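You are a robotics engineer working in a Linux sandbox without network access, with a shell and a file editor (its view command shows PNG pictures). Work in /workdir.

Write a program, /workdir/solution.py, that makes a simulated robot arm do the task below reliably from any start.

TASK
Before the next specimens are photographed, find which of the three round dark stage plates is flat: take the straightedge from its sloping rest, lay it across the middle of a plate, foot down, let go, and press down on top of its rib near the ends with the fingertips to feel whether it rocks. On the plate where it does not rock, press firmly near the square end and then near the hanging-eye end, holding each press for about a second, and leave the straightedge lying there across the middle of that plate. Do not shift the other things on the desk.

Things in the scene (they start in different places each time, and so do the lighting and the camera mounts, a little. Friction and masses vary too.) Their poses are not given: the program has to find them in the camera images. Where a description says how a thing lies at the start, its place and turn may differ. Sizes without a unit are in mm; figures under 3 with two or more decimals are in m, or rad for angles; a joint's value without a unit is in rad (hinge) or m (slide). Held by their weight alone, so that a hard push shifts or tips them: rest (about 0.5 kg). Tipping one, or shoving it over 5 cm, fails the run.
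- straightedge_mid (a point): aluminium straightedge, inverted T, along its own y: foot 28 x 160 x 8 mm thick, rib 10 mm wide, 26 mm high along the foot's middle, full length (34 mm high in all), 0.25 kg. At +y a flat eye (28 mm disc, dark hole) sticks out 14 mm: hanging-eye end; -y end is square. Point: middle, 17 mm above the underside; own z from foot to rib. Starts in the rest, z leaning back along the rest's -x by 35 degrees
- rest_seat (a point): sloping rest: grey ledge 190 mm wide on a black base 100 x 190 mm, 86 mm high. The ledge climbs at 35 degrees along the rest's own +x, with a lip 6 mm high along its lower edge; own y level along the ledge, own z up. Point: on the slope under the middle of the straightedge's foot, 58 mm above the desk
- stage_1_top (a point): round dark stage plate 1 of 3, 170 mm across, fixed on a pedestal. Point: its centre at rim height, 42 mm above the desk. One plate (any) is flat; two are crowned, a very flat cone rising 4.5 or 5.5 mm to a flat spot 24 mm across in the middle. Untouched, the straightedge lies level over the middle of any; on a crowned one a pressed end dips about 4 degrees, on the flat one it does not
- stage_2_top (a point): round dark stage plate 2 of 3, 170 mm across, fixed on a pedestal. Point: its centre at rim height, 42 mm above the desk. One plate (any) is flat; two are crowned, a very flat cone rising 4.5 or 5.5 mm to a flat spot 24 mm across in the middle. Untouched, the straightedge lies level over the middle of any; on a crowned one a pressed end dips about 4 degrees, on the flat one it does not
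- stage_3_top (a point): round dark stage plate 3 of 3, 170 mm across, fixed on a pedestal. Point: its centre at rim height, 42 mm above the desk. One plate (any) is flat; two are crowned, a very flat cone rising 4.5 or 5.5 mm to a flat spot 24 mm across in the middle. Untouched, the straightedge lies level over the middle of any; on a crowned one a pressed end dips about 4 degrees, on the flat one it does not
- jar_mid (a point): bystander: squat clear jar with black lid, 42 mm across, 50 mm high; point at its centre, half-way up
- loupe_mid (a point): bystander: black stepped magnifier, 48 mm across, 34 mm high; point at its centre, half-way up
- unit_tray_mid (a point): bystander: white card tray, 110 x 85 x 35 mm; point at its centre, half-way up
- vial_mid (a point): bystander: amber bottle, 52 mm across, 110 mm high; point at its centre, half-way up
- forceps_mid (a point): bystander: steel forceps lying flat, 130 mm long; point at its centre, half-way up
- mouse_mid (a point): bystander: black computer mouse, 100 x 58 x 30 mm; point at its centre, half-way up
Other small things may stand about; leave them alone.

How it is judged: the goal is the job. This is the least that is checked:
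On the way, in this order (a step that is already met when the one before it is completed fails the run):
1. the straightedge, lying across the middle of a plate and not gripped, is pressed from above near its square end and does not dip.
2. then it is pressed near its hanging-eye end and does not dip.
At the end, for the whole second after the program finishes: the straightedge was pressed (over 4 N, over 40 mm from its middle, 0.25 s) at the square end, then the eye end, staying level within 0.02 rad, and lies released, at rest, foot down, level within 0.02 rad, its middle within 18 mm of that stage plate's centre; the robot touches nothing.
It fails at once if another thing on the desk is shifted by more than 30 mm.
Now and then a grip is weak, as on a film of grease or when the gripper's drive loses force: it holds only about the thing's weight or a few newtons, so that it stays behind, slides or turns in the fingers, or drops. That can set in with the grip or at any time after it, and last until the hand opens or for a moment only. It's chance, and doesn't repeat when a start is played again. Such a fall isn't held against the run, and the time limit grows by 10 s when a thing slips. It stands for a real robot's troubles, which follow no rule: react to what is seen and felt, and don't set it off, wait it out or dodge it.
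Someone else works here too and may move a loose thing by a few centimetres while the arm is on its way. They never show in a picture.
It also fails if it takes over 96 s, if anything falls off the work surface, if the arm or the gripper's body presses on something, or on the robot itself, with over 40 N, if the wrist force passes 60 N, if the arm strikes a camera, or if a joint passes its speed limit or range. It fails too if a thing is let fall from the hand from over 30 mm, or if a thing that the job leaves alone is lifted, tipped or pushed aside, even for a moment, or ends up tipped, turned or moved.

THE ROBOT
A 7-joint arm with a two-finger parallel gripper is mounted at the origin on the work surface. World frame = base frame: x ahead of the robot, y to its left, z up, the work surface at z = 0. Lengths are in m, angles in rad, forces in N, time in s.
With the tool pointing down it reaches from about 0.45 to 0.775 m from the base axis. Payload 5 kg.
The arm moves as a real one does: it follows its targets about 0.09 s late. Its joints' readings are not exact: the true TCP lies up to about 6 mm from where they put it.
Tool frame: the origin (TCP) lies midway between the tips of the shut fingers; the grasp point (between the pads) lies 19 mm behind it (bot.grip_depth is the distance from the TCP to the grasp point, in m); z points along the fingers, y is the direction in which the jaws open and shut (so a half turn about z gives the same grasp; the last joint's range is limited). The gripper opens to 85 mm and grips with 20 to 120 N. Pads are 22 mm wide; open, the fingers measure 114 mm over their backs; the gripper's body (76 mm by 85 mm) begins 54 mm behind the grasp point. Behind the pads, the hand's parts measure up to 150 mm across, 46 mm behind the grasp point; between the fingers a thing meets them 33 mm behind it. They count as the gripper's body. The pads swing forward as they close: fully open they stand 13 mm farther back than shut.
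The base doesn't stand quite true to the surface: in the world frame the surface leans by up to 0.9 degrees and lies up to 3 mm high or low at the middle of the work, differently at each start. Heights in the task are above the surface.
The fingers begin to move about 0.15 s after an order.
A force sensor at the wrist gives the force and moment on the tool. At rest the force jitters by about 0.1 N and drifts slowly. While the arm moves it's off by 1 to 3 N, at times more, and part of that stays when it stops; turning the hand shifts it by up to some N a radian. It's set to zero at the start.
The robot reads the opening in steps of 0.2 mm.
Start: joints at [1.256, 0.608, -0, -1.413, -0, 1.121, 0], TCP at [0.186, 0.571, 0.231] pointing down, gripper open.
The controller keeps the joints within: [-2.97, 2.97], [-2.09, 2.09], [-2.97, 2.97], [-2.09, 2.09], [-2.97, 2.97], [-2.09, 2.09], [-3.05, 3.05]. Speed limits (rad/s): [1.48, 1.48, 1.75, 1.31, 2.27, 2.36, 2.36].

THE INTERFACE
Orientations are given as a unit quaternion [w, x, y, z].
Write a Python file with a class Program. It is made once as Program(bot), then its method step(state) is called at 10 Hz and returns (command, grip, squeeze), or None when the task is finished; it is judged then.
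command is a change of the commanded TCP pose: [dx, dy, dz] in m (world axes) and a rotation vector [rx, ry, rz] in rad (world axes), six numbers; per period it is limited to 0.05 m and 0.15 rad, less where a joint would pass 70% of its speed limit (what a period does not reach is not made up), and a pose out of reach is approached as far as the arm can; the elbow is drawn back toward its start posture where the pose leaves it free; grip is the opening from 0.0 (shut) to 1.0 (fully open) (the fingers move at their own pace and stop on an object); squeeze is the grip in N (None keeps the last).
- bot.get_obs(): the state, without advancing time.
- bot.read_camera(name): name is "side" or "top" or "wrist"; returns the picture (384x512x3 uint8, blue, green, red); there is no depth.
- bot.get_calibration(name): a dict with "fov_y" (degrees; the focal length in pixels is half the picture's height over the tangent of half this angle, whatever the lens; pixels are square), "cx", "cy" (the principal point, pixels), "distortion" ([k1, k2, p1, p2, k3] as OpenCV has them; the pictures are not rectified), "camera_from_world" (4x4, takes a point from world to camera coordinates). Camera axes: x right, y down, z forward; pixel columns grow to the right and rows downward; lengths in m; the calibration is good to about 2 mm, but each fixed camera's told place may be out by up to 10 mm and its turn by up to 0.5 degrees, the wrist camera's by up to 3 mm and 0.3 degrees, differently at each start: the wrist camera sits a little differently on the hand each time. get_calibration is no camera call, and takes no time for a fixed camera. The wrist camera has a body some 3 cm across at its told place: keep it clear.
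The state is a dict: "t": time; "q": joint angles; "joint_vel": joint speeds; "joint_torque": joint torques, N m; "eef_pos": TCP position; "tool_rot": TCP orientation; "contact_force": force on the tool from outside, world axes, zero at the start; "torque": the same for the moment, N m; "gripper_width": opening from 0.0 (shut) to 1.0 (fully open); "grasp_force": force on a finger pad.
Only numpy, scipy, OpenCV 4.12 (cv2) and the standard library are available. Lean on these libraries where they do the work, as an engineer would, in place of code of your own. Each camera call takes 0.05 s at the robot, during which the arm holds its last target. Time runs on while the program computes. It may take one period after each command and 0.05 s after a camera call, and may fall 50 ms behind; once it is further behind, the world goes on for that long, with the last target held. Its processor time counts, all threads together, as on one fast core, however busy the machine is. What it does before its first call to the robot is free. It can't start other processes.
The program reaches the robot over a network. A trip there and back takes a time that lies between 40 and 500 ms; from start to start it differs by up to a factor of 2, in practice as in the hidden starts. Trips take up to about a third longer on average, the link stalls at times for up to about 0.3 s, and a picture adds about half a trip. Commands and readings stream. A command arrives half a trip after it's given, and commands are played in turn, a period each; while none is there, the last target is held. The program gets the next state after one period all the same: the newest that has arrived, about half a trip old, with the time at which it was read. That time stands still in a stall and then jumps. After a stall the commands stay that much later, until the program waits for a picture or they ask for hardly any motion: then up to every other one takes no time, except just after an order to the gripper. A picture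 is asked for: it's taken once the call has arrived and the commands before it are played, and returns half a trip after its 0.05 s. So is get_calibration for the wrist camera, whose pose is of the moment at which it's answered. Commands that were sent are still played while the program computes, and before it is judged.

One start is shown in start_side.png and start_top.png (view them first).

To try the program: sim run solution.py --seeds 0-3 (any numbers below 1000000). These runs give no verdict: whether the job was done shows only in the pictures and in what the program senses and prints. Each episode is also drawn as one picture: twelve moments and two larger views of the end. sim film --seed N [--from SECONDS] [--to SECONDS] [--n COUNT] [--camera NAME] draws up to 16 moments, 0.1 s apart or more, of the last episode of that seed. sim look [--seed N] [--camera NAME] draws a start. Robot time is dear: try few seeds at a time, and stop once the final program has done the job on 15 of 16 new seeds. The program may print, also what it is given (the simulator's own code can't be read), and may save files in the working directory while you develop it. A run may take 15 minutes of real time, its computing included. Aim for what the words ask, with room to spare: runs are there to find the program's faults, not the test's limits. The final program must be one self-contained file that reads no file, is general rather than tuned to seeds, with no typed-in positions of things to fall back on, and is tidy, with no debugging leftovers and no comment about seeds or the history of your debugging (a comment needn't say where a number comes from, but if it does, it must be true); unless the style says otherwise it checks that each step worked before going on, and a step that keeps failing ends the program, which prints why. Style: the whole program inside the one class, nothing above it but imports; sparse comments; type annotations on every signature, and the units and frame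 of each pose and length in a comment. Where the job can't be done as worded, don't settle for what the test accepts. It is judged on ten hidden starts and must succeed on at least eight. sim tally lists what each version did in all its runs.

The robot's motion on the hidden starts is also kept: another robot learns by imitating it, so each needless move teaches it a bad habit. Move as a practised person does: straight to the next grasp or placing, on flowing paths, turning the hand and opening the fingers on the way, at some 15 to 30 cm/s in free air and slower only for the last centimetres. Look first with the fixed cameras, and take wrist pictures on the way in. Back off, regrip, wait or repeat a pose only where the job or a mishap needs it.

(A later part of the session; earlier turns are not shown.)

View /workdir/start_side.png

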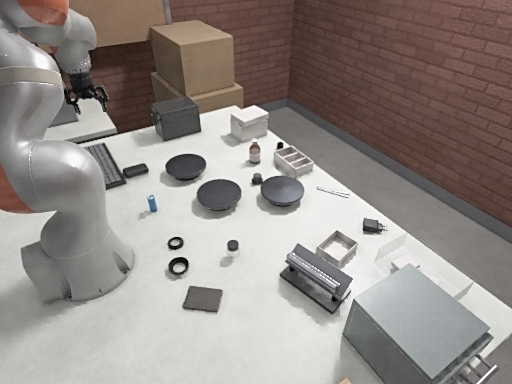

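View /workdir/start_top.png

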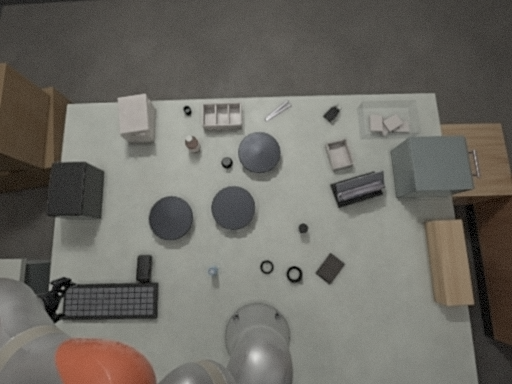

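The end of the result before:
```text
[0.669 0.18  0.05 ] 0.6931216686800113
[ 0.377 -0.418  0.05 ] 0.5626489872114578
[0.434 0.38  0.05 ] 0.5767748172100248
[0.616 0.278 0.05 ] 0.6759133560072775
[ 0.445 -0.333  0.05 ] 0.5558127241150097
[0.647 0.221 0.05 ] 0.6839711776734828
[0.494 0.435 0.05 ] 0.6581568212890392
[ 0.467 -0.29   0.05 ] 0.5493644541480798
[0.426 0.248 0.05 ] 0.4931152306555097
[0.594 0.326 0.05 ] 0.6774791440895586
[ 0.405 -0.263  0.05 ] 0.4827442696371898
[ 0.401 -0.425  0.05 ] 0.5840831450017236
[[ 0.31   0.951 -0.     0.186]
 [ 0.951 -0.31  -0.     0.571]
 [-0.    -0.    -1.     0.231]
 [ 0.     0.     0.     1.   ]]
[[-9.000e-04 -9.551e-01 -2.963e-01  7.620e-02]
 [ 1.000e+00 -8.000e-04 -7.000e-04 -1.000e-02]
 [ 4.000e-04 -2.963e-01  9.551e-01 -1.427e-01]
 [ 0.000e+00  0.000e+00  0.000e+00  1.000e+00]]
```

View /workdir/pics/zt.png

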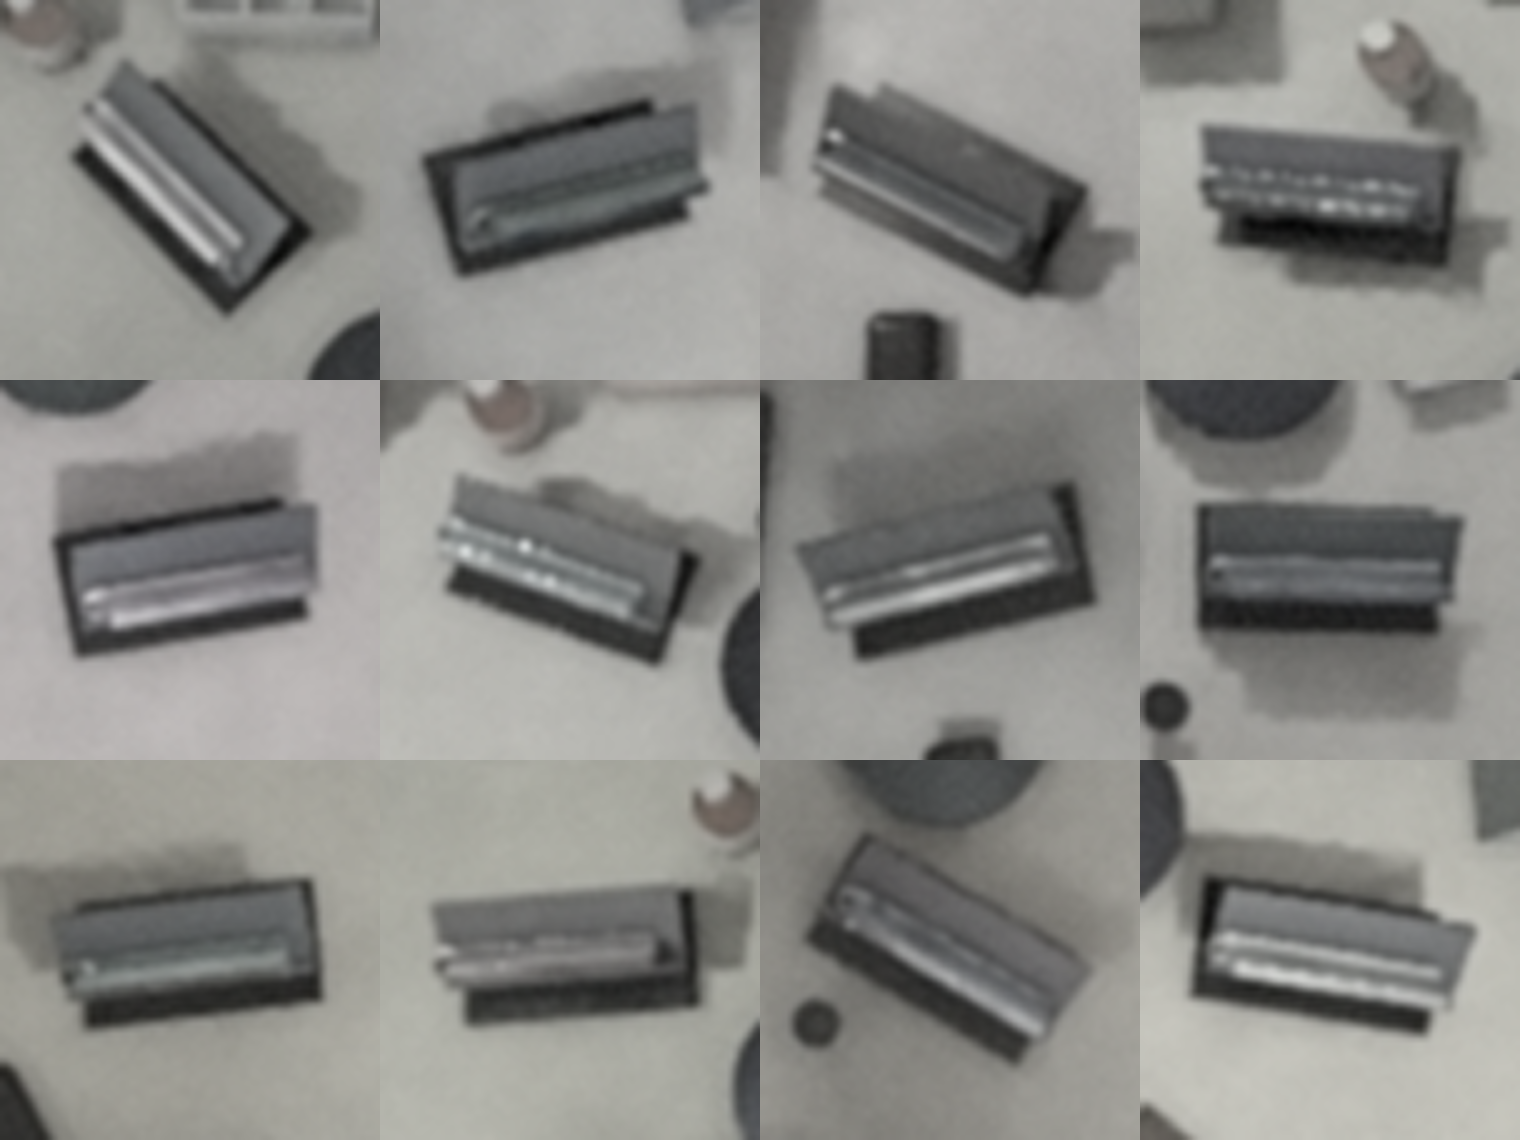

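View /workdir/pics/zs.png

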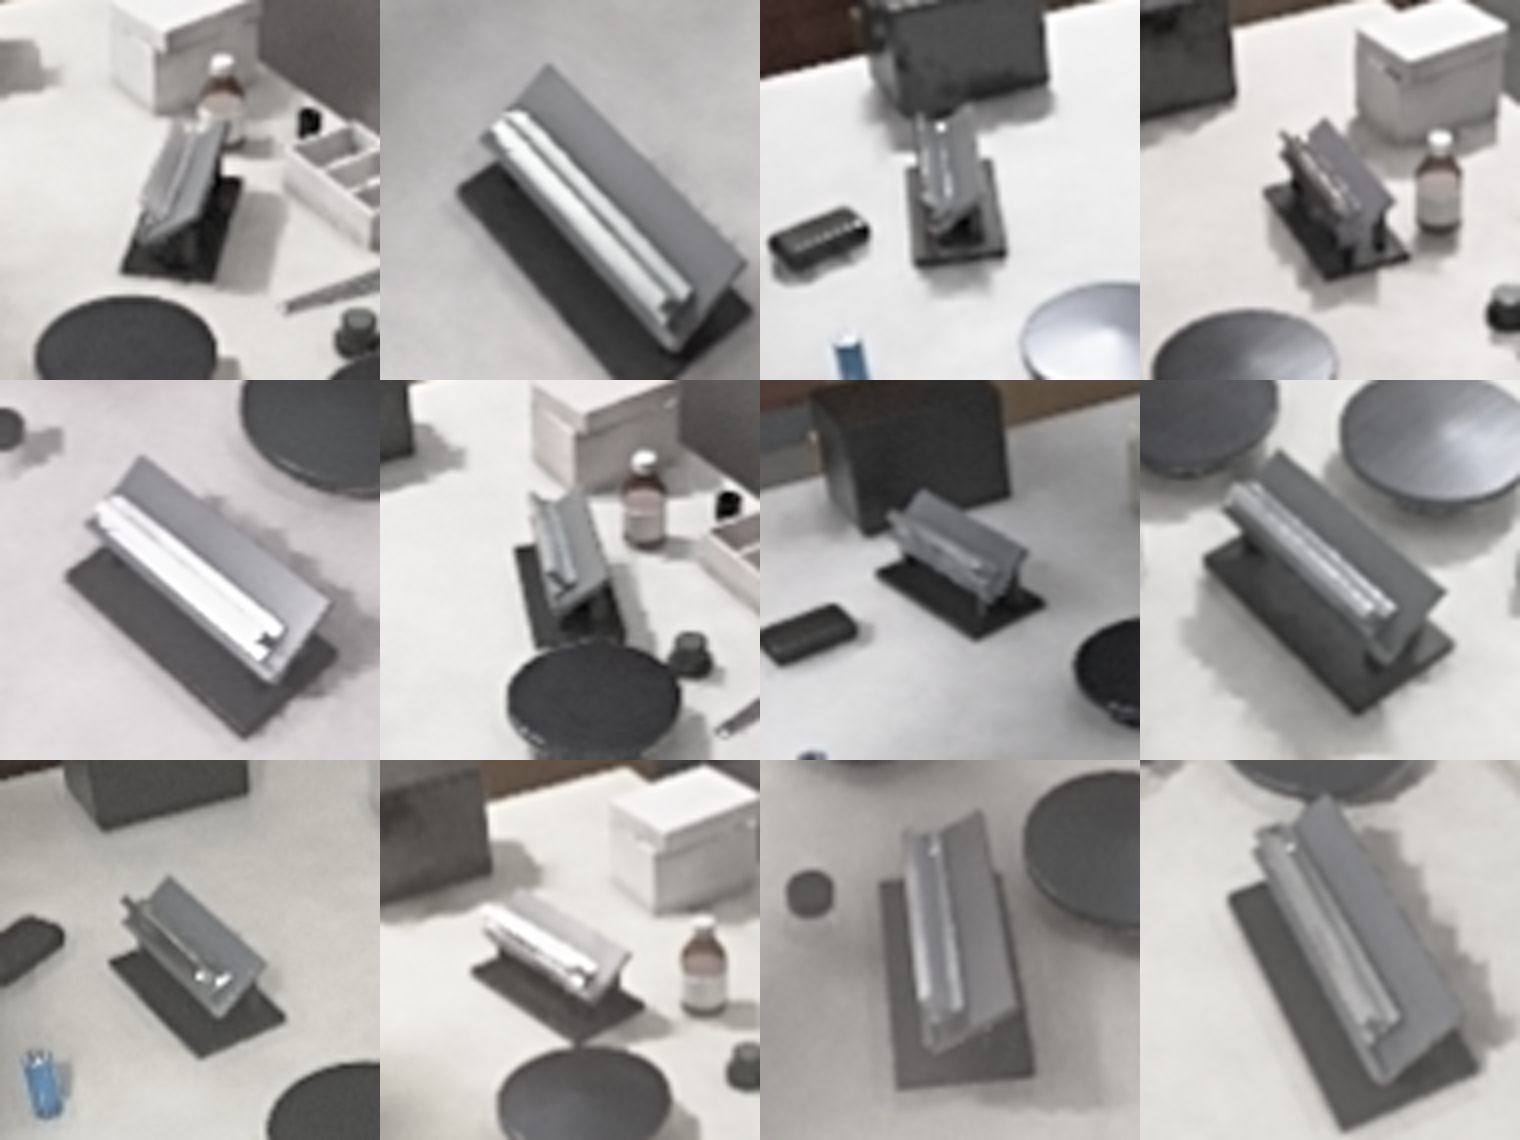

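```bash
cd /workdir; cat > dev/h.py <<'E'
import numpy as np, cv2, pickle
from scipy.spatial.transform import Rotation as Rot
class Base:
    def __init__(s,bot):
        s.bot=bot; s.st=bot.get_obs(); s.p=s.st['eef_pos'].copy(); s.R=Rot.from_quat(s.st['tool_rot'],scalar_first=True)
        s.g=1.0; s.sq=40; s.log=[]; s.pics=[]; s.gen=s.run(); s.tag=''
    def step(s,st):
        s.st=st
        try: c=next(s.gen)
        except StopIteration:
            pickle.dump((s.log,s.pics),open('/workdir/data/'+s.name+'.pkl','wb')); return None
        s.log.append(dict(st,cp=s.p.copy(),cR=s.R.as_matrix(),tag=s.tag,g=s.g)); return c,s.g,s.sq
    def to(s,p,R):
        c=np.r_[p-s.p,(R*s.R.inv()).as_rotvec()]; s.p=np.array(p); s.R=R; return c
    def move(s,p,R,T,lin=False):
        p0,R0=s.p.copy(),s.R; rv=(R*R0.inv()).as_rotvec(); n=int(round(T*10))
        for i in range(1,n+1):
            u=i/n; u=u if lin else u*u*(3-2*u)
            yield s.to(p0+(np.array(p)-p0)*u,Rot.from_rotvec(rv*u)*R0)
    def wait(s,n):
        for i in range(n): yield np.zeros(6)
    def snap(s,n='wrist'):
        im=s.bot.read_camera(n); o=s.bot.get_obs(); s.pics.append(dict(im=im,obs=o,c=s.bot.get_calibration(n),tag=s.tag,n=n))
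def frame(psi,tilt,beta=0,sg=1):
    # tool x = sg * rest y
    M=np.array([[0,sg,0],[sg,0,0],[0,0,-1.]])
    return Rot.from_euler('z',psi)*Rot.from_euler('y',-tilt)*Rot.from_euler('x',beta)*Rot.from_matrix(M)
E
cat dev/h.py > dev/e1.py; cat >> dev/e1.py <<'E'
class Program(Base):
    name='e1'
    def run(s):
        s.snap('top'); s.snap('side')
        c=np.array([0.58,0.322,0.075]); psi=np.radians(8)
        yield from s.move(c+[0,0,0.15],frame(psi,0),2.5); yield from s.wait(4); s.snap()
        for tilt,h,b in((0.3,0.1,0),(0.61,0.12,0),(0.61,0.06,0),(0.61,0.07,-0.5),(0.61,0.07,0.4)):
            R=frame(psi,tilt,b)
            yield from s.move(c-R.apply([0,0,h]),R,1.5); yield from s.wait(4); s.snap()
        yield from s.move(c+[0,0,0.15],frame(psi,0),1.5)
        yield from s.move([0.5,0.1,0.17],frame(psi,0),1.5); yield from s.wait(4); s.snap()
        s.tag='slow'
        for v in(0.005,0.01,0.02):
            yield from s.move(s.p-[0,0,v*1.5],s.R,1.5,True); yield from s.wait(6)
            yield from s.move(s.p+[0,0,v*1.5],s.R,1.5,True); yield from s.wait(6)
        s.tag='grip'
        s.g=0.4; yield from s.wait(10); s.snap()
        s.g=0; yield from s.wait(10); s.snap()
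E
sim run dev/e1.py --seeds 9; python3 - <<'E'
import pickle,cv2,numpy as np
L,P=pickle.load(open('/workdir/data/e1.pkl','rb'))
I=[p['im'] for p in P[2:]]
cv2.imwrite('/workdir/pics/a.png',np.vstack([np.hstack(I[i*3:i*3+3]) for i in range(3)]))
np.set_printoptions(precision=3,suppress=True,linewidth=200)
from scipy.spatial.transform import Rotation as R
for i,l in enumerate(L):
    if i%3==0 or l['tag']: print(i,round(l['t'],2),l['tag'],l['q'] if not l['tag'] else round(l['cp'][2],4),(l['eef_pos']-l['cp'])*1e3,round((R.from_quat(l['tool_rot'],scalar_first=True)*R.from_matrix(l['cR']).inv()).magnitude(),3),l['contact_force'],round(l['gripper_width'],2))
E
```

View /workdir/pics/a.png

```text
seed 9: ran (34.37 s)
  peaks (forces smoothed over 0.04 s; joint_speed as a share of its limit): {'wrist_N': 2.03, 'joint_speed': 0.7}
seed 9 drawn, picture: /workdir/pics/film_13_9.png
1 run
0 0.0  [ 1.256  0.608  0.    -1.413 -0.     1.121  0.   ] [-1.842  1.161  0.03 ] 0.002 [0. 0. 0.] 1.0
3 0.6  [ 1.248  0.605  0.    -1.418 -0.     1.119 -0.013] [-22.973  14.461   0.354] 0.026 [-0.874  0.528  0.078] 1.0
6 0.91  [ 1.198  0.592  0.001 -1.441 -0.001  1.109 -0.09 ] [-46.085  29.04    0.704] 0.053 [-1.667  1.373  0.022] 1.0
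9 1.2  [ 1.107  0.576  0.002 -1.469 -0.001  1.097 -0.235] [-63.377  40.133   1.021] 0.073 [-1.227  0.58   0.634] 1.0
12 1.5  [ 0.979  0.572  0.002 -1.479 -0.001  1.091 -0.435] [-70.37   44.617   1.142] 0.081 [ 0.412  0.564 -0.426] 1.0
15 1.8  [ 0.838  0.591  0.002 -1.451 -0.001  1.1   -0.656] [-69.183  43.918   1.133] 0.08 [ 0.245 -1.065  0.064] 1.0
18 2.1  [ 0.705  0.633  0.005 -1.384 -0.003  1.125 -0.866] [-59.748  37.924   0.986] 0.069 [ 0.643  0.06  -1.115] 1.0
21 2.4  [ 0.596  0.687  0.009 -1.293 -0.006  1.161 -1.038] [-42.111  26.708   0.725] 0.049 [1.485 0.221 0.734] 1.0
24 2.7  [ 0.526  0.737  0.012 -1.209 -0.009  1.196 -1.153] [-16.274  10.266   0.245] 0.019 [ 0.547 -0.002  0.221] 1.0
27 3.0  [ 0.5    0.758  0.013 -1.172 -0.01   1.211 -1.197] [-0.308  0.122 -0.038] 0.001 [ 0.356 -0.105 -0.455] 1.0
30 3.6  [ 0.501  0.758  0.011 -1.171 -0.008  1.212 -1.199] [1.428 0.197 2.645] 0.015 [ 0.121  0.395 -0.235] 1.0
33 3.9  [ 0.508  0.743  0.007 -1.209 -0.014  1.169 -1.193] [ 5.568  0.774 10.169] 0.056 [ 0.118 -0.112 -0.295] 1.0
36 4.2  [ 0.531  0.7   -0.007 -1.322 -0.034  1.038 -1.168] [ 7.513  1.063 13.745] 0.076 [-0.25   0.486  0.112] 1.0
39 4.5  [ 0.569  0.654 -0.031 -1.457 -0.067  0.869 -1.125] [ 6.984  0.972 12.779] 0.071 [-0.353  0.361  0.065] 1.0
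42 4.81  [ 0.615  0.624 -0.063 -1.571 -0.106  0.716 -1.07 ] [3.788 0.518 6.975] 0.039 [ 0.076  0.159 -0.424] 1.0
45 5.1  [ 0.643  0.613 -0.085 -1.624 -0.128  0.641 -1.037] [0.181 0.039 0.46 ] 0.003 [-0.031  0.331 -0.264] 1.0
48 5.4  [ 0.646  0.612 -0.087 -1.628 -0.129  0.635 -1.035] [ 0.494  0.068 -0.037] 0.004 [-0.094  0.056 -0.386] 1.0
51 5.95  [ 0.653  0.607 -0.093 -1.639 -0.134  0.622 -1.028] [ 5.767  0.766 -0.429] 0.045 [0.011 0.288 0.146] 1.0
54 6.25  [ 0.705  0.579 -0.134 -1.709 -0.172  0.537 -0.972] [ 9.439  1.258 -0.709] 0.074 [ 0.167  0.209 -0.461] 1.0
57 6.55  [ 0.811  0.546 -0.226 -1.81  -0.243  0.407 -0.865] [ 9.853  1.272 -0.786] 0.077 [ 0.188  0.74  -0.226] 1.0
60 6.85  [ 0.965  0.533 -0.369 -1.906 -0.323  0.278 -0.732] [ 6.954  0.894 -0.645] 0.055 [-0.181 -0.052 -0.181] 1.0
63 7.15  [ 1.1    0.543 -0.501 -1.966 -0.364  0.189 -0.642] [ 1.315  0.206 -0.207] 0.011 [-0.099 -0.543 -0.584] 1.0
66 7.45  [ 1.128  0.547 -0.529 -1.977 -0.37   0.173 -0.626] [-0.02   0.019 -0.013] 0.0 [-0.103  0.244 -0.175] 1.0
69 8.01  [ 1.127  0.548 -0.528 -1.976 -0.37   0.172 -0.626] [-3.322 -0.481  4.832] 0.0 [-0.192  0.042 -0.148] 1.0
72 8.31  [ 1.114  0.566 -0.521 -1.968 -0.367  0.16  -0.627] [-7.425 -1.016 10.774] 0.0 [-0.317 -0.025  0.449] 1.0
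75 8.61  [ 1.088  0.604 -0.506 -1.949 -0.363  0.138 -0.629] [-8.72  -1.209 12.644] 0.0 [-0.612  0.303 -0.134] 1.0
78 8.91  [ 1.062  0.646 -0.491 -1.927 -0.354  0.114 -0.633] [-7.189 -1.008 10.407] 0.0 [ 0.653 -0.059  0.118] 1.0
81 9.21  [ 1.043  0.679 -0.482 -1.908 -0.341  0.097 -0.643] [-2.799 -0.452  4.083] 0.0 [-0.128 -0.046  0.484] 1.0
84 9.51  [ 1.038  0.692 -0.48  -1.901 -0.325  0.091 -0.657] [-0.035 -0.031  0.019] 0.0 [-0.177 -0.284 -0.119] 1.0
87 10.06  [ 1.039  0.692 -0.482 -1.901 -0.312  0.09  -0.67 ] [ 0.268 -1.611 -0.06 ] 0.024 [-0.326 -0.114  0.025] 1.0
90 10.36  [ 1.092  0.714 -0.526 -1.88  -0.292  0.131 -0.655] [ 1.108 -6.464 -0.326] 0.093 [ 0.286 -0.318 -0.715] 1.0
93 10.66  [ 1.215  0.786 -0.622 -1.807 -0.269  0.27  -0.586] [ 1.483 -8.578 -0.543] 0.126 [ 0.124 -0.527 -0.835] 1.0
96 10.96  [ 1.305  0.879 -0.682 -1.693 -0.267  0.467 -0.502] [ 1.399 -7.841 -0.451] 0.118 [0.192 0.001 0.377] 1.0
99 11.26  [ 1.337  0.96  -0.694 -1.573 -0.281  0.656 -0.438] [ 0.796 -4.399 -0.258] 0.068 [ 0.523 -0.056 -0.283] 1.0
102 11.56  [ 1.336  0.999 -0.682 -1.503 -0.302  0.759 -0.403] [ 0.025 -0.179 -0.113] 0.005 [-0.01  -0.034 -0.467] 1.0
105 11.87  [ 1.325  0.995 -0.662 -1.498 -0.327  0.77  -0.385] [-0.086  0.766 -0.042] 0.011 [-0.25  -0.376  0.069] 1.0
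108 12.41  [ 1.312  0.971 -0.644 -1.525 -0.352  0.736 -0.374] [-0.943  9.045 -0.497] 0.132 [-0.618  0.585 -0.159] 1.0
111 12.71  [ 1.267  0.861 -0.617 -1.679 -0.386  0.506 -0.403] [-1.242 14.53  -0.862] 0.216 [ 0.289  0.229 -0.556] 1.0
114 13.01  [ 1.095  0.713 -0.513 -1.869 -0.414  0.17  -0.528] [-1.542 14.869 -1.767] 0.226 [ 0.045  0.036 -0.311] 1.0
117 13.31  [ 0.787  0.624 -0.272 -1.965 -0.48  -0.035 -0.653] [-1.76  13.784 -3.781] 0.226 [-0.134 -0.73   0.008] 1.0
120 13.61  [ 0.487  0.603 -0.023 -2.003 -0.608 -0.132 -0.692] [-1.231  7.622 -4.937] 0.143 [ 0.008  0.148 -0.27 ] 1.0
123 13.91  [ 0.409  0.604  0.041 -2.01  -0.651 -0.152 -0.691] [-0.969  5.694 -4.439] 0.111 [-0.26  -0.153 -0.209] 1.0
126 14.46  [ 0.403  0.603  0.05  -2.007 -0.656 -0.141 -0.688] [ -4.328   2.604 -14.076] 0.089 [-0.135 -0.473 -0.315] 1.0
129 14.76  [ 0.253  0.598  0.268 -1.924 -0.706  0.1   -0.672] [ -8.333  -1.064 -26.604] 0.127 [-0.519 -0.039 -1.134] 1.0
132 15.06  [ 0.16   0.635  0.466 -1.727 -0.576  0.507 -0.809] [ -8.432  -2.895 -29.782] 0.151 [ 0.235  1.562 -0.861] 1.0
135 15.36  [ 0.222  0.709  0.483 -1.459 -0.479  0.906 -0.89 ] [ -7.427  -1.098 -25.528] 0.127 [ 0.583  0.238 -0.77 ] 1.0
138 15.66  [ 0.314  0.796  0.43  -1.208 -0.42   1.211 -0.939] [ -3.504   2.955 -13.138] 0.089 [0.125 0.713 0.237] 1.0
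141 15.96  [ 0.365  0.827  0.37  -1.115 -0.376  1.312 -0.97 ] [ 6.739 27.593  0.25 ] 0.108 [0.473 0.539 0.021] 1.0
144 16.26  [ 0.346  0.772  0.322 -1.221 -0.337  1.247 -1.004] [16.453 54.336  7.043] 0.109 [0.674 0.29  0.059] 1.0
147 16.56  [ 0.286  0.683  0.278 -1.41  -0.303  1.132 -1.064] [19.654 62.67   9.169] 0.109 [ 0.519 -0.23  -0.789] 1.0
150 16.86  [ 0.213  0.601  0.234 -1.591 -0.277  1.016 -1.147] [16.026 52.502  6.673] 0.109 [ 0.251 -0.287 -0.633] 1.0
153 17.16  [ 0.156  0.549  0.194 -1.713 -0.259  0.931 -1.227] [ 5.6   23.941 -0.396] 0.109 [ 0.276 -0.383 -0.173] 1.0
156 17.46  [ 0.146  0.532  0.164 -1.752 -0.243  0.9   -1.265] [-1.047  5.758 -4.899] 0.109 [-0.349 -0.366  0.373] 1.0
158 17.66 slow 0.1695 [-1.114  5.632 -4.46 ] 0.109 [-0.058  0.239  0.512] 1.0
159 18.02 slow 0.169 [-1.117  5.664 -3.957] 0.109 [0.037 0.297 0.146] 1.0
160 18.12 slow 0.1685 [-1.101  5.625 -3.685] 0.109 [-0.217 -0.099  0.283] 1.0
161 18.22 slow 0.168 [-1.11   5.631 -3.66 ] 0.109 [-0.014  0.327  0.168] 1.0
162 18.32 slow 0.1675 [-1.113  5.637 -3.66 ] 0.109 [-0.184  0.118  0.187] 1.0
163 18.42 slow 0.167 [-1.114  5.637 -3.659] 0.109 [ 0.192 -0.186 -0.061] 1.0
164 18.52 slow 0.1665 [-1.114  5.639 -3.66 ] 0.109 [ 0.094 -0.012 -0.221] 1.0
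165 18.62 slow 0.166 [-1.112  5.639 -3.658] 0.109 [ 0.121  0.181 -0.241] 1.0
166 18.72 slow 0.1655 [-1.113  5.639 -3.659] 0.109 [-0.204  0.256 -0.506] 1.0
167 18.82 slow 0.165 [-1.114  5.639 -3.659] 0.109 [-0.295  0.265 -0.081] 1.0
168 18.92 slow 0.1645 [-1.112  5.637 -3.658] 0.109 [-0.126  0.243 -0.25 ] 1.0
169 19.02 slow 0.164 [-1.114  5.637 -3.659] 0.109 [-0.365 -0.06  -0.08 ] 1.0
170 19.12 slow 0.1635 [-1.114  5.639 -3.66 ] 0.109 [-0.359 -0.121 -0.278] 1.0
171 19.22 slow 0.163 [-1.115  5.638 -3.661] 0.109 [ 0.335 -0.085 -0.241] 1.0
172 19.32 slow 0.1625 [-1.116  5.637 -3.66 ] 0.109 [ 0.142 -0.167 -0.23 ] 1.0
173 19.43 slow 0.1625 [-1.116  5.638 -4.202] 0.109 [ 0.184  0.037 -0.381] 1.0
174 19.52 slow 0.1625 [-1.114  5.638 -4.658] 0.109 [ 0.297 -0.302 -0.143] 1.0
175 19.62 slow 0.1625 [-1.121  5.633 -4.935] 0.109 [ 0.154 -0.255 -0.067] 1.0
176 19.72 slow 0.1625 [-1.117  5.635 -4.961] 0.109 [ 0.077 -0.067 -0.329] 1.0
177 19.82 slow 0.1625 [-1.117  5.638 -4.962] 0.109 [ 0.147 -0.072 -0.215] 1.0
178 19.92 slow 0.1625 [-1.114  5.638 -4.961] 0.109 [ 0.054 -0.232 -0.068] 1.0
179 20.02 slow 0.163 [-1.113  5.638 -5.459] 0.109 [-0.119 -0.067 -0.19 ] 1.0
180 20.12 slow 0.1635 [-1.113  5.638 -5.959] 0.109 [-0.228 -0.033 -0.176] 1.0
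181 20.22 slow 0.164 [-1.132  5.632 -6.238] 0.109 [-0.014  0.072 -0.045] 1.0
182 20.32 slow 0.1645 [-1.116  5.637 -6.219] 0.109 [ 0.05   0.252 -0.306] 1.0
183 20.42 slow 0.165 [-1.113  5.636 -6.26 ] 0.109 [-0.294  0.476 -0.018] 1.0
184 20.52 slow 0.1655 [-1.114  5.638 -6.261] 0.109 [-0.194 -0.288 -0.242] 1.0
185 20.62 slow 0.166 [-1.113  5.638 -6.26 ] 0.109 [-0.197 -0.046 -0.265] 1.0
186 20.72 slow 0.1665 [-1.115  5.638 -6.261] 0.109 [ 0.135 -0.119  0.034] 1.0
187 20.82 slow 0.167 [-1.111  5.639 -6.259] 0.109 [-0.052 -0.141 -0.129] 1.0
188 20.92 slow 0.1675 [-1.115  5.638 -6.262] 0.109 [-0.026 -0.258 -0.025] 1.0
189 21.02 slow 0.168 [-1.114  5.638 -6.262] 0.109 [ 0.267 -0.161 -0.388] 1.0
190 21.12 slow 0.1685 [-1.114  5.639 -6.261] 0.109 [-0.238 -0.034 -0.633] 1.0
191 21.22 slow 0.169 [-1.114  5.637 -6.261] 0.109 [-0.041 -0.16  -0.846] 1.0
192 21.32 slow 0.1695 [-1.112  5.638 -6.26 ] 0.109 [-0.18   0.072 -0.624] 1.0
193 21.42 slow 0.17 [-1.114  5.637 -6.261] 0.109 [-0.257  0.121 -0.516] 1.0
194 21.52 slow 0.17 [-1.113  5.638 -5.76 ] 0.109 [-0.111  0.105 -0.555] 1.0
195 21.62 slow 0.17 [-1.112  5.637 -5.26 ] 0.109 [-0.15   0.174 -0.621] 1.0
196 21.72 slow 0.17 [-1.106  5.641 -4.984] 0.109 [-0.343  0.259 -0.388] 1.0
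197 21.82 slow 0.17 [-1.108  5.64  -4.959] 0.109 [-0.229  0.144 -0.529] 1.0
198 21.92 slow 0.17 [-1.108  5.64  -4.959] 0.109 [-0.128  0.221 -0.719] 1.0
199 22.02 slow 0.17 [-1.106  5.64  -4.958] 0.109 [-0.388 -0.003 -0.767] 1.0
200 22.12 slow 0.169 [-1.112  5.637 -3.959] 0.109 [ 0.021  0.304 -0.791] 1.0
201 22.22 slow 0.168 [-1.113  5.637 -2.958] 0.109 [-0.431  0.468 -0.601] 1.0
202 22.32 slow 0.167 [-1.094  5.641 -2.407] 0.109 [-0.462  0.103 -0.548] 1.0
203 22.42 slow 0.166 [-1.108  5.638 -2.356] 0.109 [-0.183  0.206 -0.445] 1.0
204 22.52 slow 0.165 [-1.113  5.639 -2.359] 0.109 [ 0.035  0.01  -0.406] 1.0
205 22.62 slow 0.164 [-1.114  5.638 -2.359] 0.109 [-0.139 -0.254 -0.197] 1.0
206 22.72 slow 0.163 [-1.113  5.637 -2.358] 0.109 [-0.11  -0.4   -0.743] 1.0
207 22.82 slow 0.162 [-1.114  5.637 -2.357] 0.109 [-0.312 -0.253  0.022] 1.0
208 22.92 slow 0.161 [-1.114  5.637 -2.358] 0.109 [-0.602  0.265 -0.209] 1.0
209 23.02 slow 0.16 [-1.114  5.635 -2.358] 0.109 [-0.325 -0.079 -0.383] 1.0
210 23.12 slow 0.159 [-1.112  5.636 -2.441] 0.109 [-0.18  -0.377 -0.394] 1.0
211 23.22 slow 0.158 [-1.114  5.639 -2.358] 0.109 [-0.314  0.026 -0.306] 1.0
212 23.32 slow 0.157 [-1.113  5.639 -2.358] 0.109 [-0.248  0.197 -0.237] 1.0
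213 23.42 slow 0.156 [-1.112  5.639 -2.358] 0.109 [-0.234  0.257 -0.323] 1.0
214 23.52 slow 0.155 [-1.113  5.638 -2.358] 0.109 [ 0.051 -0.045 -0.149] 1.0
215 23.62 slow 0.155 [-1.113  5.636 -3.358] 0.109 [ 0.112  0.047 -0.457] 1.0
216 23.73 slow 0.155 [-1.113  5.638 -4.438] 0.109 [ 0.003 -0.048 -0.131] 1.0
217 23.82 slow 0.155 [-1.132  5.634 -4.911] 0.109 [-0.478 -0.023 -0.305] 1.0
218 23.92 slow 0.155 [-1.12   5.635 -4.96 ] 0.109 [-0.472 -0.06  -0.354] 1.0
219 24.02 slow 0.155 [-1.114  5.637 -4.961] 0.109 [-0.167 -0.186 -0.101] 1.0
220 24.12 slow 0.155 [-1.113  5.634 -4.961] 0.109 [-0.271 -0.243 -0.343] 1.0
221 24.22 slow 0.156 [-1.114  5.636 -5.96 ] 0.109 [-0.191 -0.15  -0.209] 1.0
222 24.32 slow 0.157 [-1.117  5.636 -6.956] 0.109 [ 0.03  -0.084 -0.197] 1.0
223 24.42 slow 0.158 [-1.133  5.63  -7.512] 0.109 [-0.143 -0.021 -0.452] 1.0
224 24.52 slow 0.159 [-1.12   5.637 -7.561] 0.109 [-0.055 -0.096 -0.181] 1.0
225 24.62 slow 0.16 [-1.112  5.637 -7.562] 0.109 [-0.383 -0.324 -0.631] 1.0
226 24.73 slow 0.161 [-1.112  5.637 -7.478] 0.109 [ 0.125 -0.     0.016] 1.0
227 24.82 slow 0.162 [-1.113  5.637 -7.561] 0.109 [-0.23   0.215 -0.29 ] 1.0
228 24.92 slow 0.163 [-1.111  5.638 -7.56 ] 0.109 [-0.494  0.156 -0.475] 1.0
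229 25.02 slow 0.164 [-1.113  5.637 -7.562] 0.109 [-0.43   0.019 -0.239] 1.0
230 25.12 slow 0.165 [-1.113  5.637 -7.561] 0.109 [-0.63   0.18  -0.507] 1.0
231 25.22 slow 0.166 [-1.113  5.639 -7.561] 0.109 [ 0.034  0.414 -0.546] 1.0
232 25.32 slow 0.167 [-1.112  5.637 -7.561] 0.109 [-0.235  0.074 -0.265] 1.0
233 25.42 slow 0.168 [-1.113  5.635 -7.561] 0.109 [-0.389 -0.059 -0.175] 1.0
234 25.52 slow 0.169 [-1.113  5.638 -7.561] 0.109 [ 0.188 -0.215 -0.147] 1.0
235 25.62 slow 0.17 [-1.113  5.637 -7.563] 0.109 [-0.264 -0.301 -0.196] 1.0
236 25.72 slow 0.17 [-1.113  5.637 -6.562] 0.109 [ 0.197 -0.444 -0.319] 1.0
237 25.82 slow 0.17 [-1.113  5.637 -5.562] 0.109 [-0.454 -0.224 -0.387] 1.0
238 25.92 slow 0.17 [-1.095  5.642 -5.009] 0.109 [-0.321 -0.151 -0.699] 1.0
239 26.02 slow 0.17 [-1.107  5.639 -4.958] 0.109 [-0.386 -0.514 -0.649] 1.0
240 26.12 slow 0.17 [-1.113  5.638 -4.96 ] 0.109 [-0.142 -0.21  -0.679] 1.0
241 26.22 slow 0.17 [-1.113  5.637 -4.959] 0.109 [-0.451 -0.097 -0.45 ] 1.0
242 26.32 slow 0.168 [-1.113  5.635 -2.959] 0.109 [-0.451 -0.181 -0.582] 1.0
243 26.43 slow 0.166 [-1.105  5.637 -0.966] 0.109 [-0.252 -0.32  -0.392] 1.0
244 26.52 slow 0.164 [-1.071  5.64   0.004] 0.109 [-0.133  0.248  0.24 ] 1.0
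245 26.62 slow 0.162 [-1.102  5.642  0.08 ] 0.109 [-0.328 -0.032 -0.505] 1.0
246 26.72 slow 0.16 [-1.109  5.637  0.246] 0.109 [-0.491  0.045 -0.489] 1.0
247 26.82 slow 0.158 [-1.112  5.637  0.245] 0.109 [ 0.02  -0.153 -0.26 ] 1.0
248 26.92 slow 0.156 [-1.111  5.636  0.245] 0.109 [-0.135 -0.048  0.015] 1.0
249 27.02 slow 0.154 [-1.111  5.638  0.246] 0.109 [-0.502 -0.17  -0.059] 1.0
250 27.12 slow 0.152 [-1.11   5.637  0.246] 0.109 [ 0.042 -0.361  0.126] 1.0
251 27.22 slow 0.15 [-1.111  5.639  0.245] 0.109 [-0.546  0.193 -0.427] 1.0
252 27.32 slow 0.148 [-1.112  5.639  0.077] 0.109 [-0.515 -0.116  0.146] 1.0
253 27.42 slow 0.146 [-1.111  5.636  0.244] 0.109 [ 0.185  0.002 -0.281] 1.0
254 27.52 slow 0.144 [-1.112  5.637  0.245] 0.109 [-0.216 -0.136 -0.188] 1.0
255 27.62 slow 0.142 [-1.11   5.638  0.247] 0.109 [ 0.014 -0.273 -0.005] 1.0
256 27.73 slow 0.14 [-1.11   5.639  0.079] 0.109 [-0.313  0.258 -0.464] 1.0
257 27.82 slow 0.14 [-1.112  5.638 -1.756] 0.109 [-0.084  0.098 -0.373] 1.0
258 27.92 slow 0.14 [-1.111  5.636 -3.755] 0.109 [-0.33  -0.236 -0.202] 1.0
259 28.02 slow 0.14 [-1.152  5.625 -4.862] 0.109 [-0.439  0.135 -0.619] 1.0
260 28.12 slow 0.14 [-1.125  5.636 -4.961] 0.109 [-0.566 -0.003 -0.417] 1.0
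261 28.22 slow 0.14 [-1.114  5.635 -4.96 ] 0.109 [-0.399 -0.051 -0.34 ] 1.0
262 28.32 slow 0.14 [-1.114  5.636 -4.96 ] 0.109 [-0.521 -0.138 -0.339] 1.0
263 28.42 slow 0.142 [-1.115  5.638 -6.96 ] 0.109 [-0.474 -0.252 -0.158] 1.0
264 28.52 slow 0.144 [-1.122  5.637 -8.953] 0.109 [-0.516 -0.036 -0.43 ] 1.0
265 28.62 slow 0.146 [ -1.155   5.63  -10.068] 0.109 [-0.236  0.301 -0.799] 1.0
266 28.72 slow 0.148 [ -1.125   5.639 -10.165] 0.109 [-0.144  0.046 -0.57 ] 1.0
267 28.82 slow 0.15 [ -1.114   5.638 -10.166] 0.109 [-0.284 -0.279 -0.365] 1.0
268 28.92 slow 0.152 [ -1.112   5.637 -10.164] 0.109 [-0.374 -0.328 -0.833] 1.0
269 29.02 slow 0.154 [ -1.111   5.637 -10.163] 0.109 [-0.562 -0.155 -0.188] 1.0
270 29.12 slow 0.156 [-1.111  5.638 -9.997] 0.109 [ 0.139 -0.223 -0.422] 1.0
271 29.22 slow 0.158 [ -1.111   5.638 -10.163] 0.109 [-0.286 -0.107 -0.526] 1.0
272 29.32 slow 0.16 [ -1.111   5.637 -10.163] 0.109 [-0.413  0.025 -0.839] 1.0
273 29.42 slow 0.162 [ -1.11    5.636 -10.163] 0.109 [ 0.102  0.096 -0.293] 1.0
274 29.52 slow 0.164 [ -1.111   5.636 -10.163] 0.109 [-0.407 -0.034 -0.452] 1.0
275 29.62 slow 0.166 [ -1.113   5.635 -10.166] 0.109 [ 0.323 -0.826 -0.019] 1.0
276 29.72 slow 0.168 [ -1.111   5.635 -10.164] 0.109 [-0.52  -0.436 -0.355] 1.0
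277 29.82 slow 0.17 [ -1.111   5.634 -10.163] 0.109 [-0.435 -0.07  -0.419] 1.0
278 29.92 slow 0.17 [-1.111  5.636 -8.162] 0.109 [-0.515  0.159  0.09 ] 1.0
279 30.02 slow 0.17 [-1.112  5.639 -6.164] 0.109 [ 0.179  0.282 -0.5  ] 1.0
280 30.12 slow 0.17 [-1.073  5.647 -5.056] 0.109 [ 0.01  -0.258 -0.344] 1.0
281 30.22 slow 0.17 [-1.103  5.642 -4.959] 0.109 [-0.037 -0.06  -0.28 ] 1.0
282 30.32 slow 0.17 [-1.111  5.635 -4.958] 0.109 [-0.012  0.044 -0.441] 1.0
283 30.42 slow 0.17 [-1.112  5.637 -4.959] 0.109 [ 0.043 -0.053 -0.434] 1.0
284 30.52 grip 0.17 [-1.112  5.635 -4.96 ] 0.109 [-0.024  0.271 -0.575] 1.0
285 30.62 grip 0.17 [-1.112  5.636 -4.959] 0.109 [ 0.013  0.084 -0.144] 1.0
286 30.72 grip 0.17 [-1.113  5.635 -4.958] 0.109 [-0.135 -0.09  -0.331] 1.0
287 30.82 grip 0.17 [-1.111  5.636 -4.958] 0.109 [ 0.044  0.343 -0.337] 0.91
288 30.92 grip 0.17 [-1.114  5.638 -4.96 ] 0.109 [ 0.01   0.129 -0.09 ] 0.75
289 31.02 grip 0.17 [-1.115  5.636 -4.96 ] 0.109 [-0.169  0.239 -0.28 ] 0.57
290 31.12 grip 0.17 [-1.114  5.637 -4.961] 0.109 [-0.188  0.294 -0.592] 0.41
291 31.22 grip 0.17 [-1.113  5.639 -4.959] 0.109 [-0.225  0.287 -0.476] 0.4
292 31.32 grip 0.17 [-1.113  5.638 -4.96 ] 0.109 [-0.073  0.362 -0.294] 0.4
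293 31.43 grip 0.17 [-1.113  5.637 -4.959] 0.109 [-0.082  0.355 -0.378] 0.4
294 31.52 grip 0.17 [-1.113  5.636 -4.959] 0.109 [-0.014  0.276 -0.248] 0.4
295 31.88 grip 0.17 [-1.114  5.638 -4.96 ] 0.109 [-0.256  0.21  -0.137] 0.4
296 31.98 grip 0.17 [-1.113  5.637 -4.959] 0.109 [-0.332  0.17  -0.312] 0.4
297 32.08 grip 0.17 [-1.113  5.636 -4.959] 0.109 [-0.209  0.279 -0.486] 0.3
298 32.17 grip 0.17 [-1.112  5.638 -4.96 ] 0.109 [-0.1    0.556 -0.52 ] 0.13
299 32.27 grip 0.17 [-1.113  5.639 -4.959] 0.109 [ 0.076  0.024 -0.421] 0.0
300 32.38 grip 0.17 [-1.115  5.638 -4.959] 0.109 [-0.035  0.219 -0.259] 0.0
301 32.48 grip 0.17 [-1.114  5.638 -4.96 ] 0.109 [-0.206  0.401 -0.35 ] 0.0
302 32.58 grip 0.17 [-1.114  5.638 -4.96 ] 0.109 [-0.046  0.173 -0.477] 0.0
303 32.67 grip 0.17 [-1.113  5.636 -4.96 ] 0.109 [-0.295  0.122 -0.583] 0.0
```

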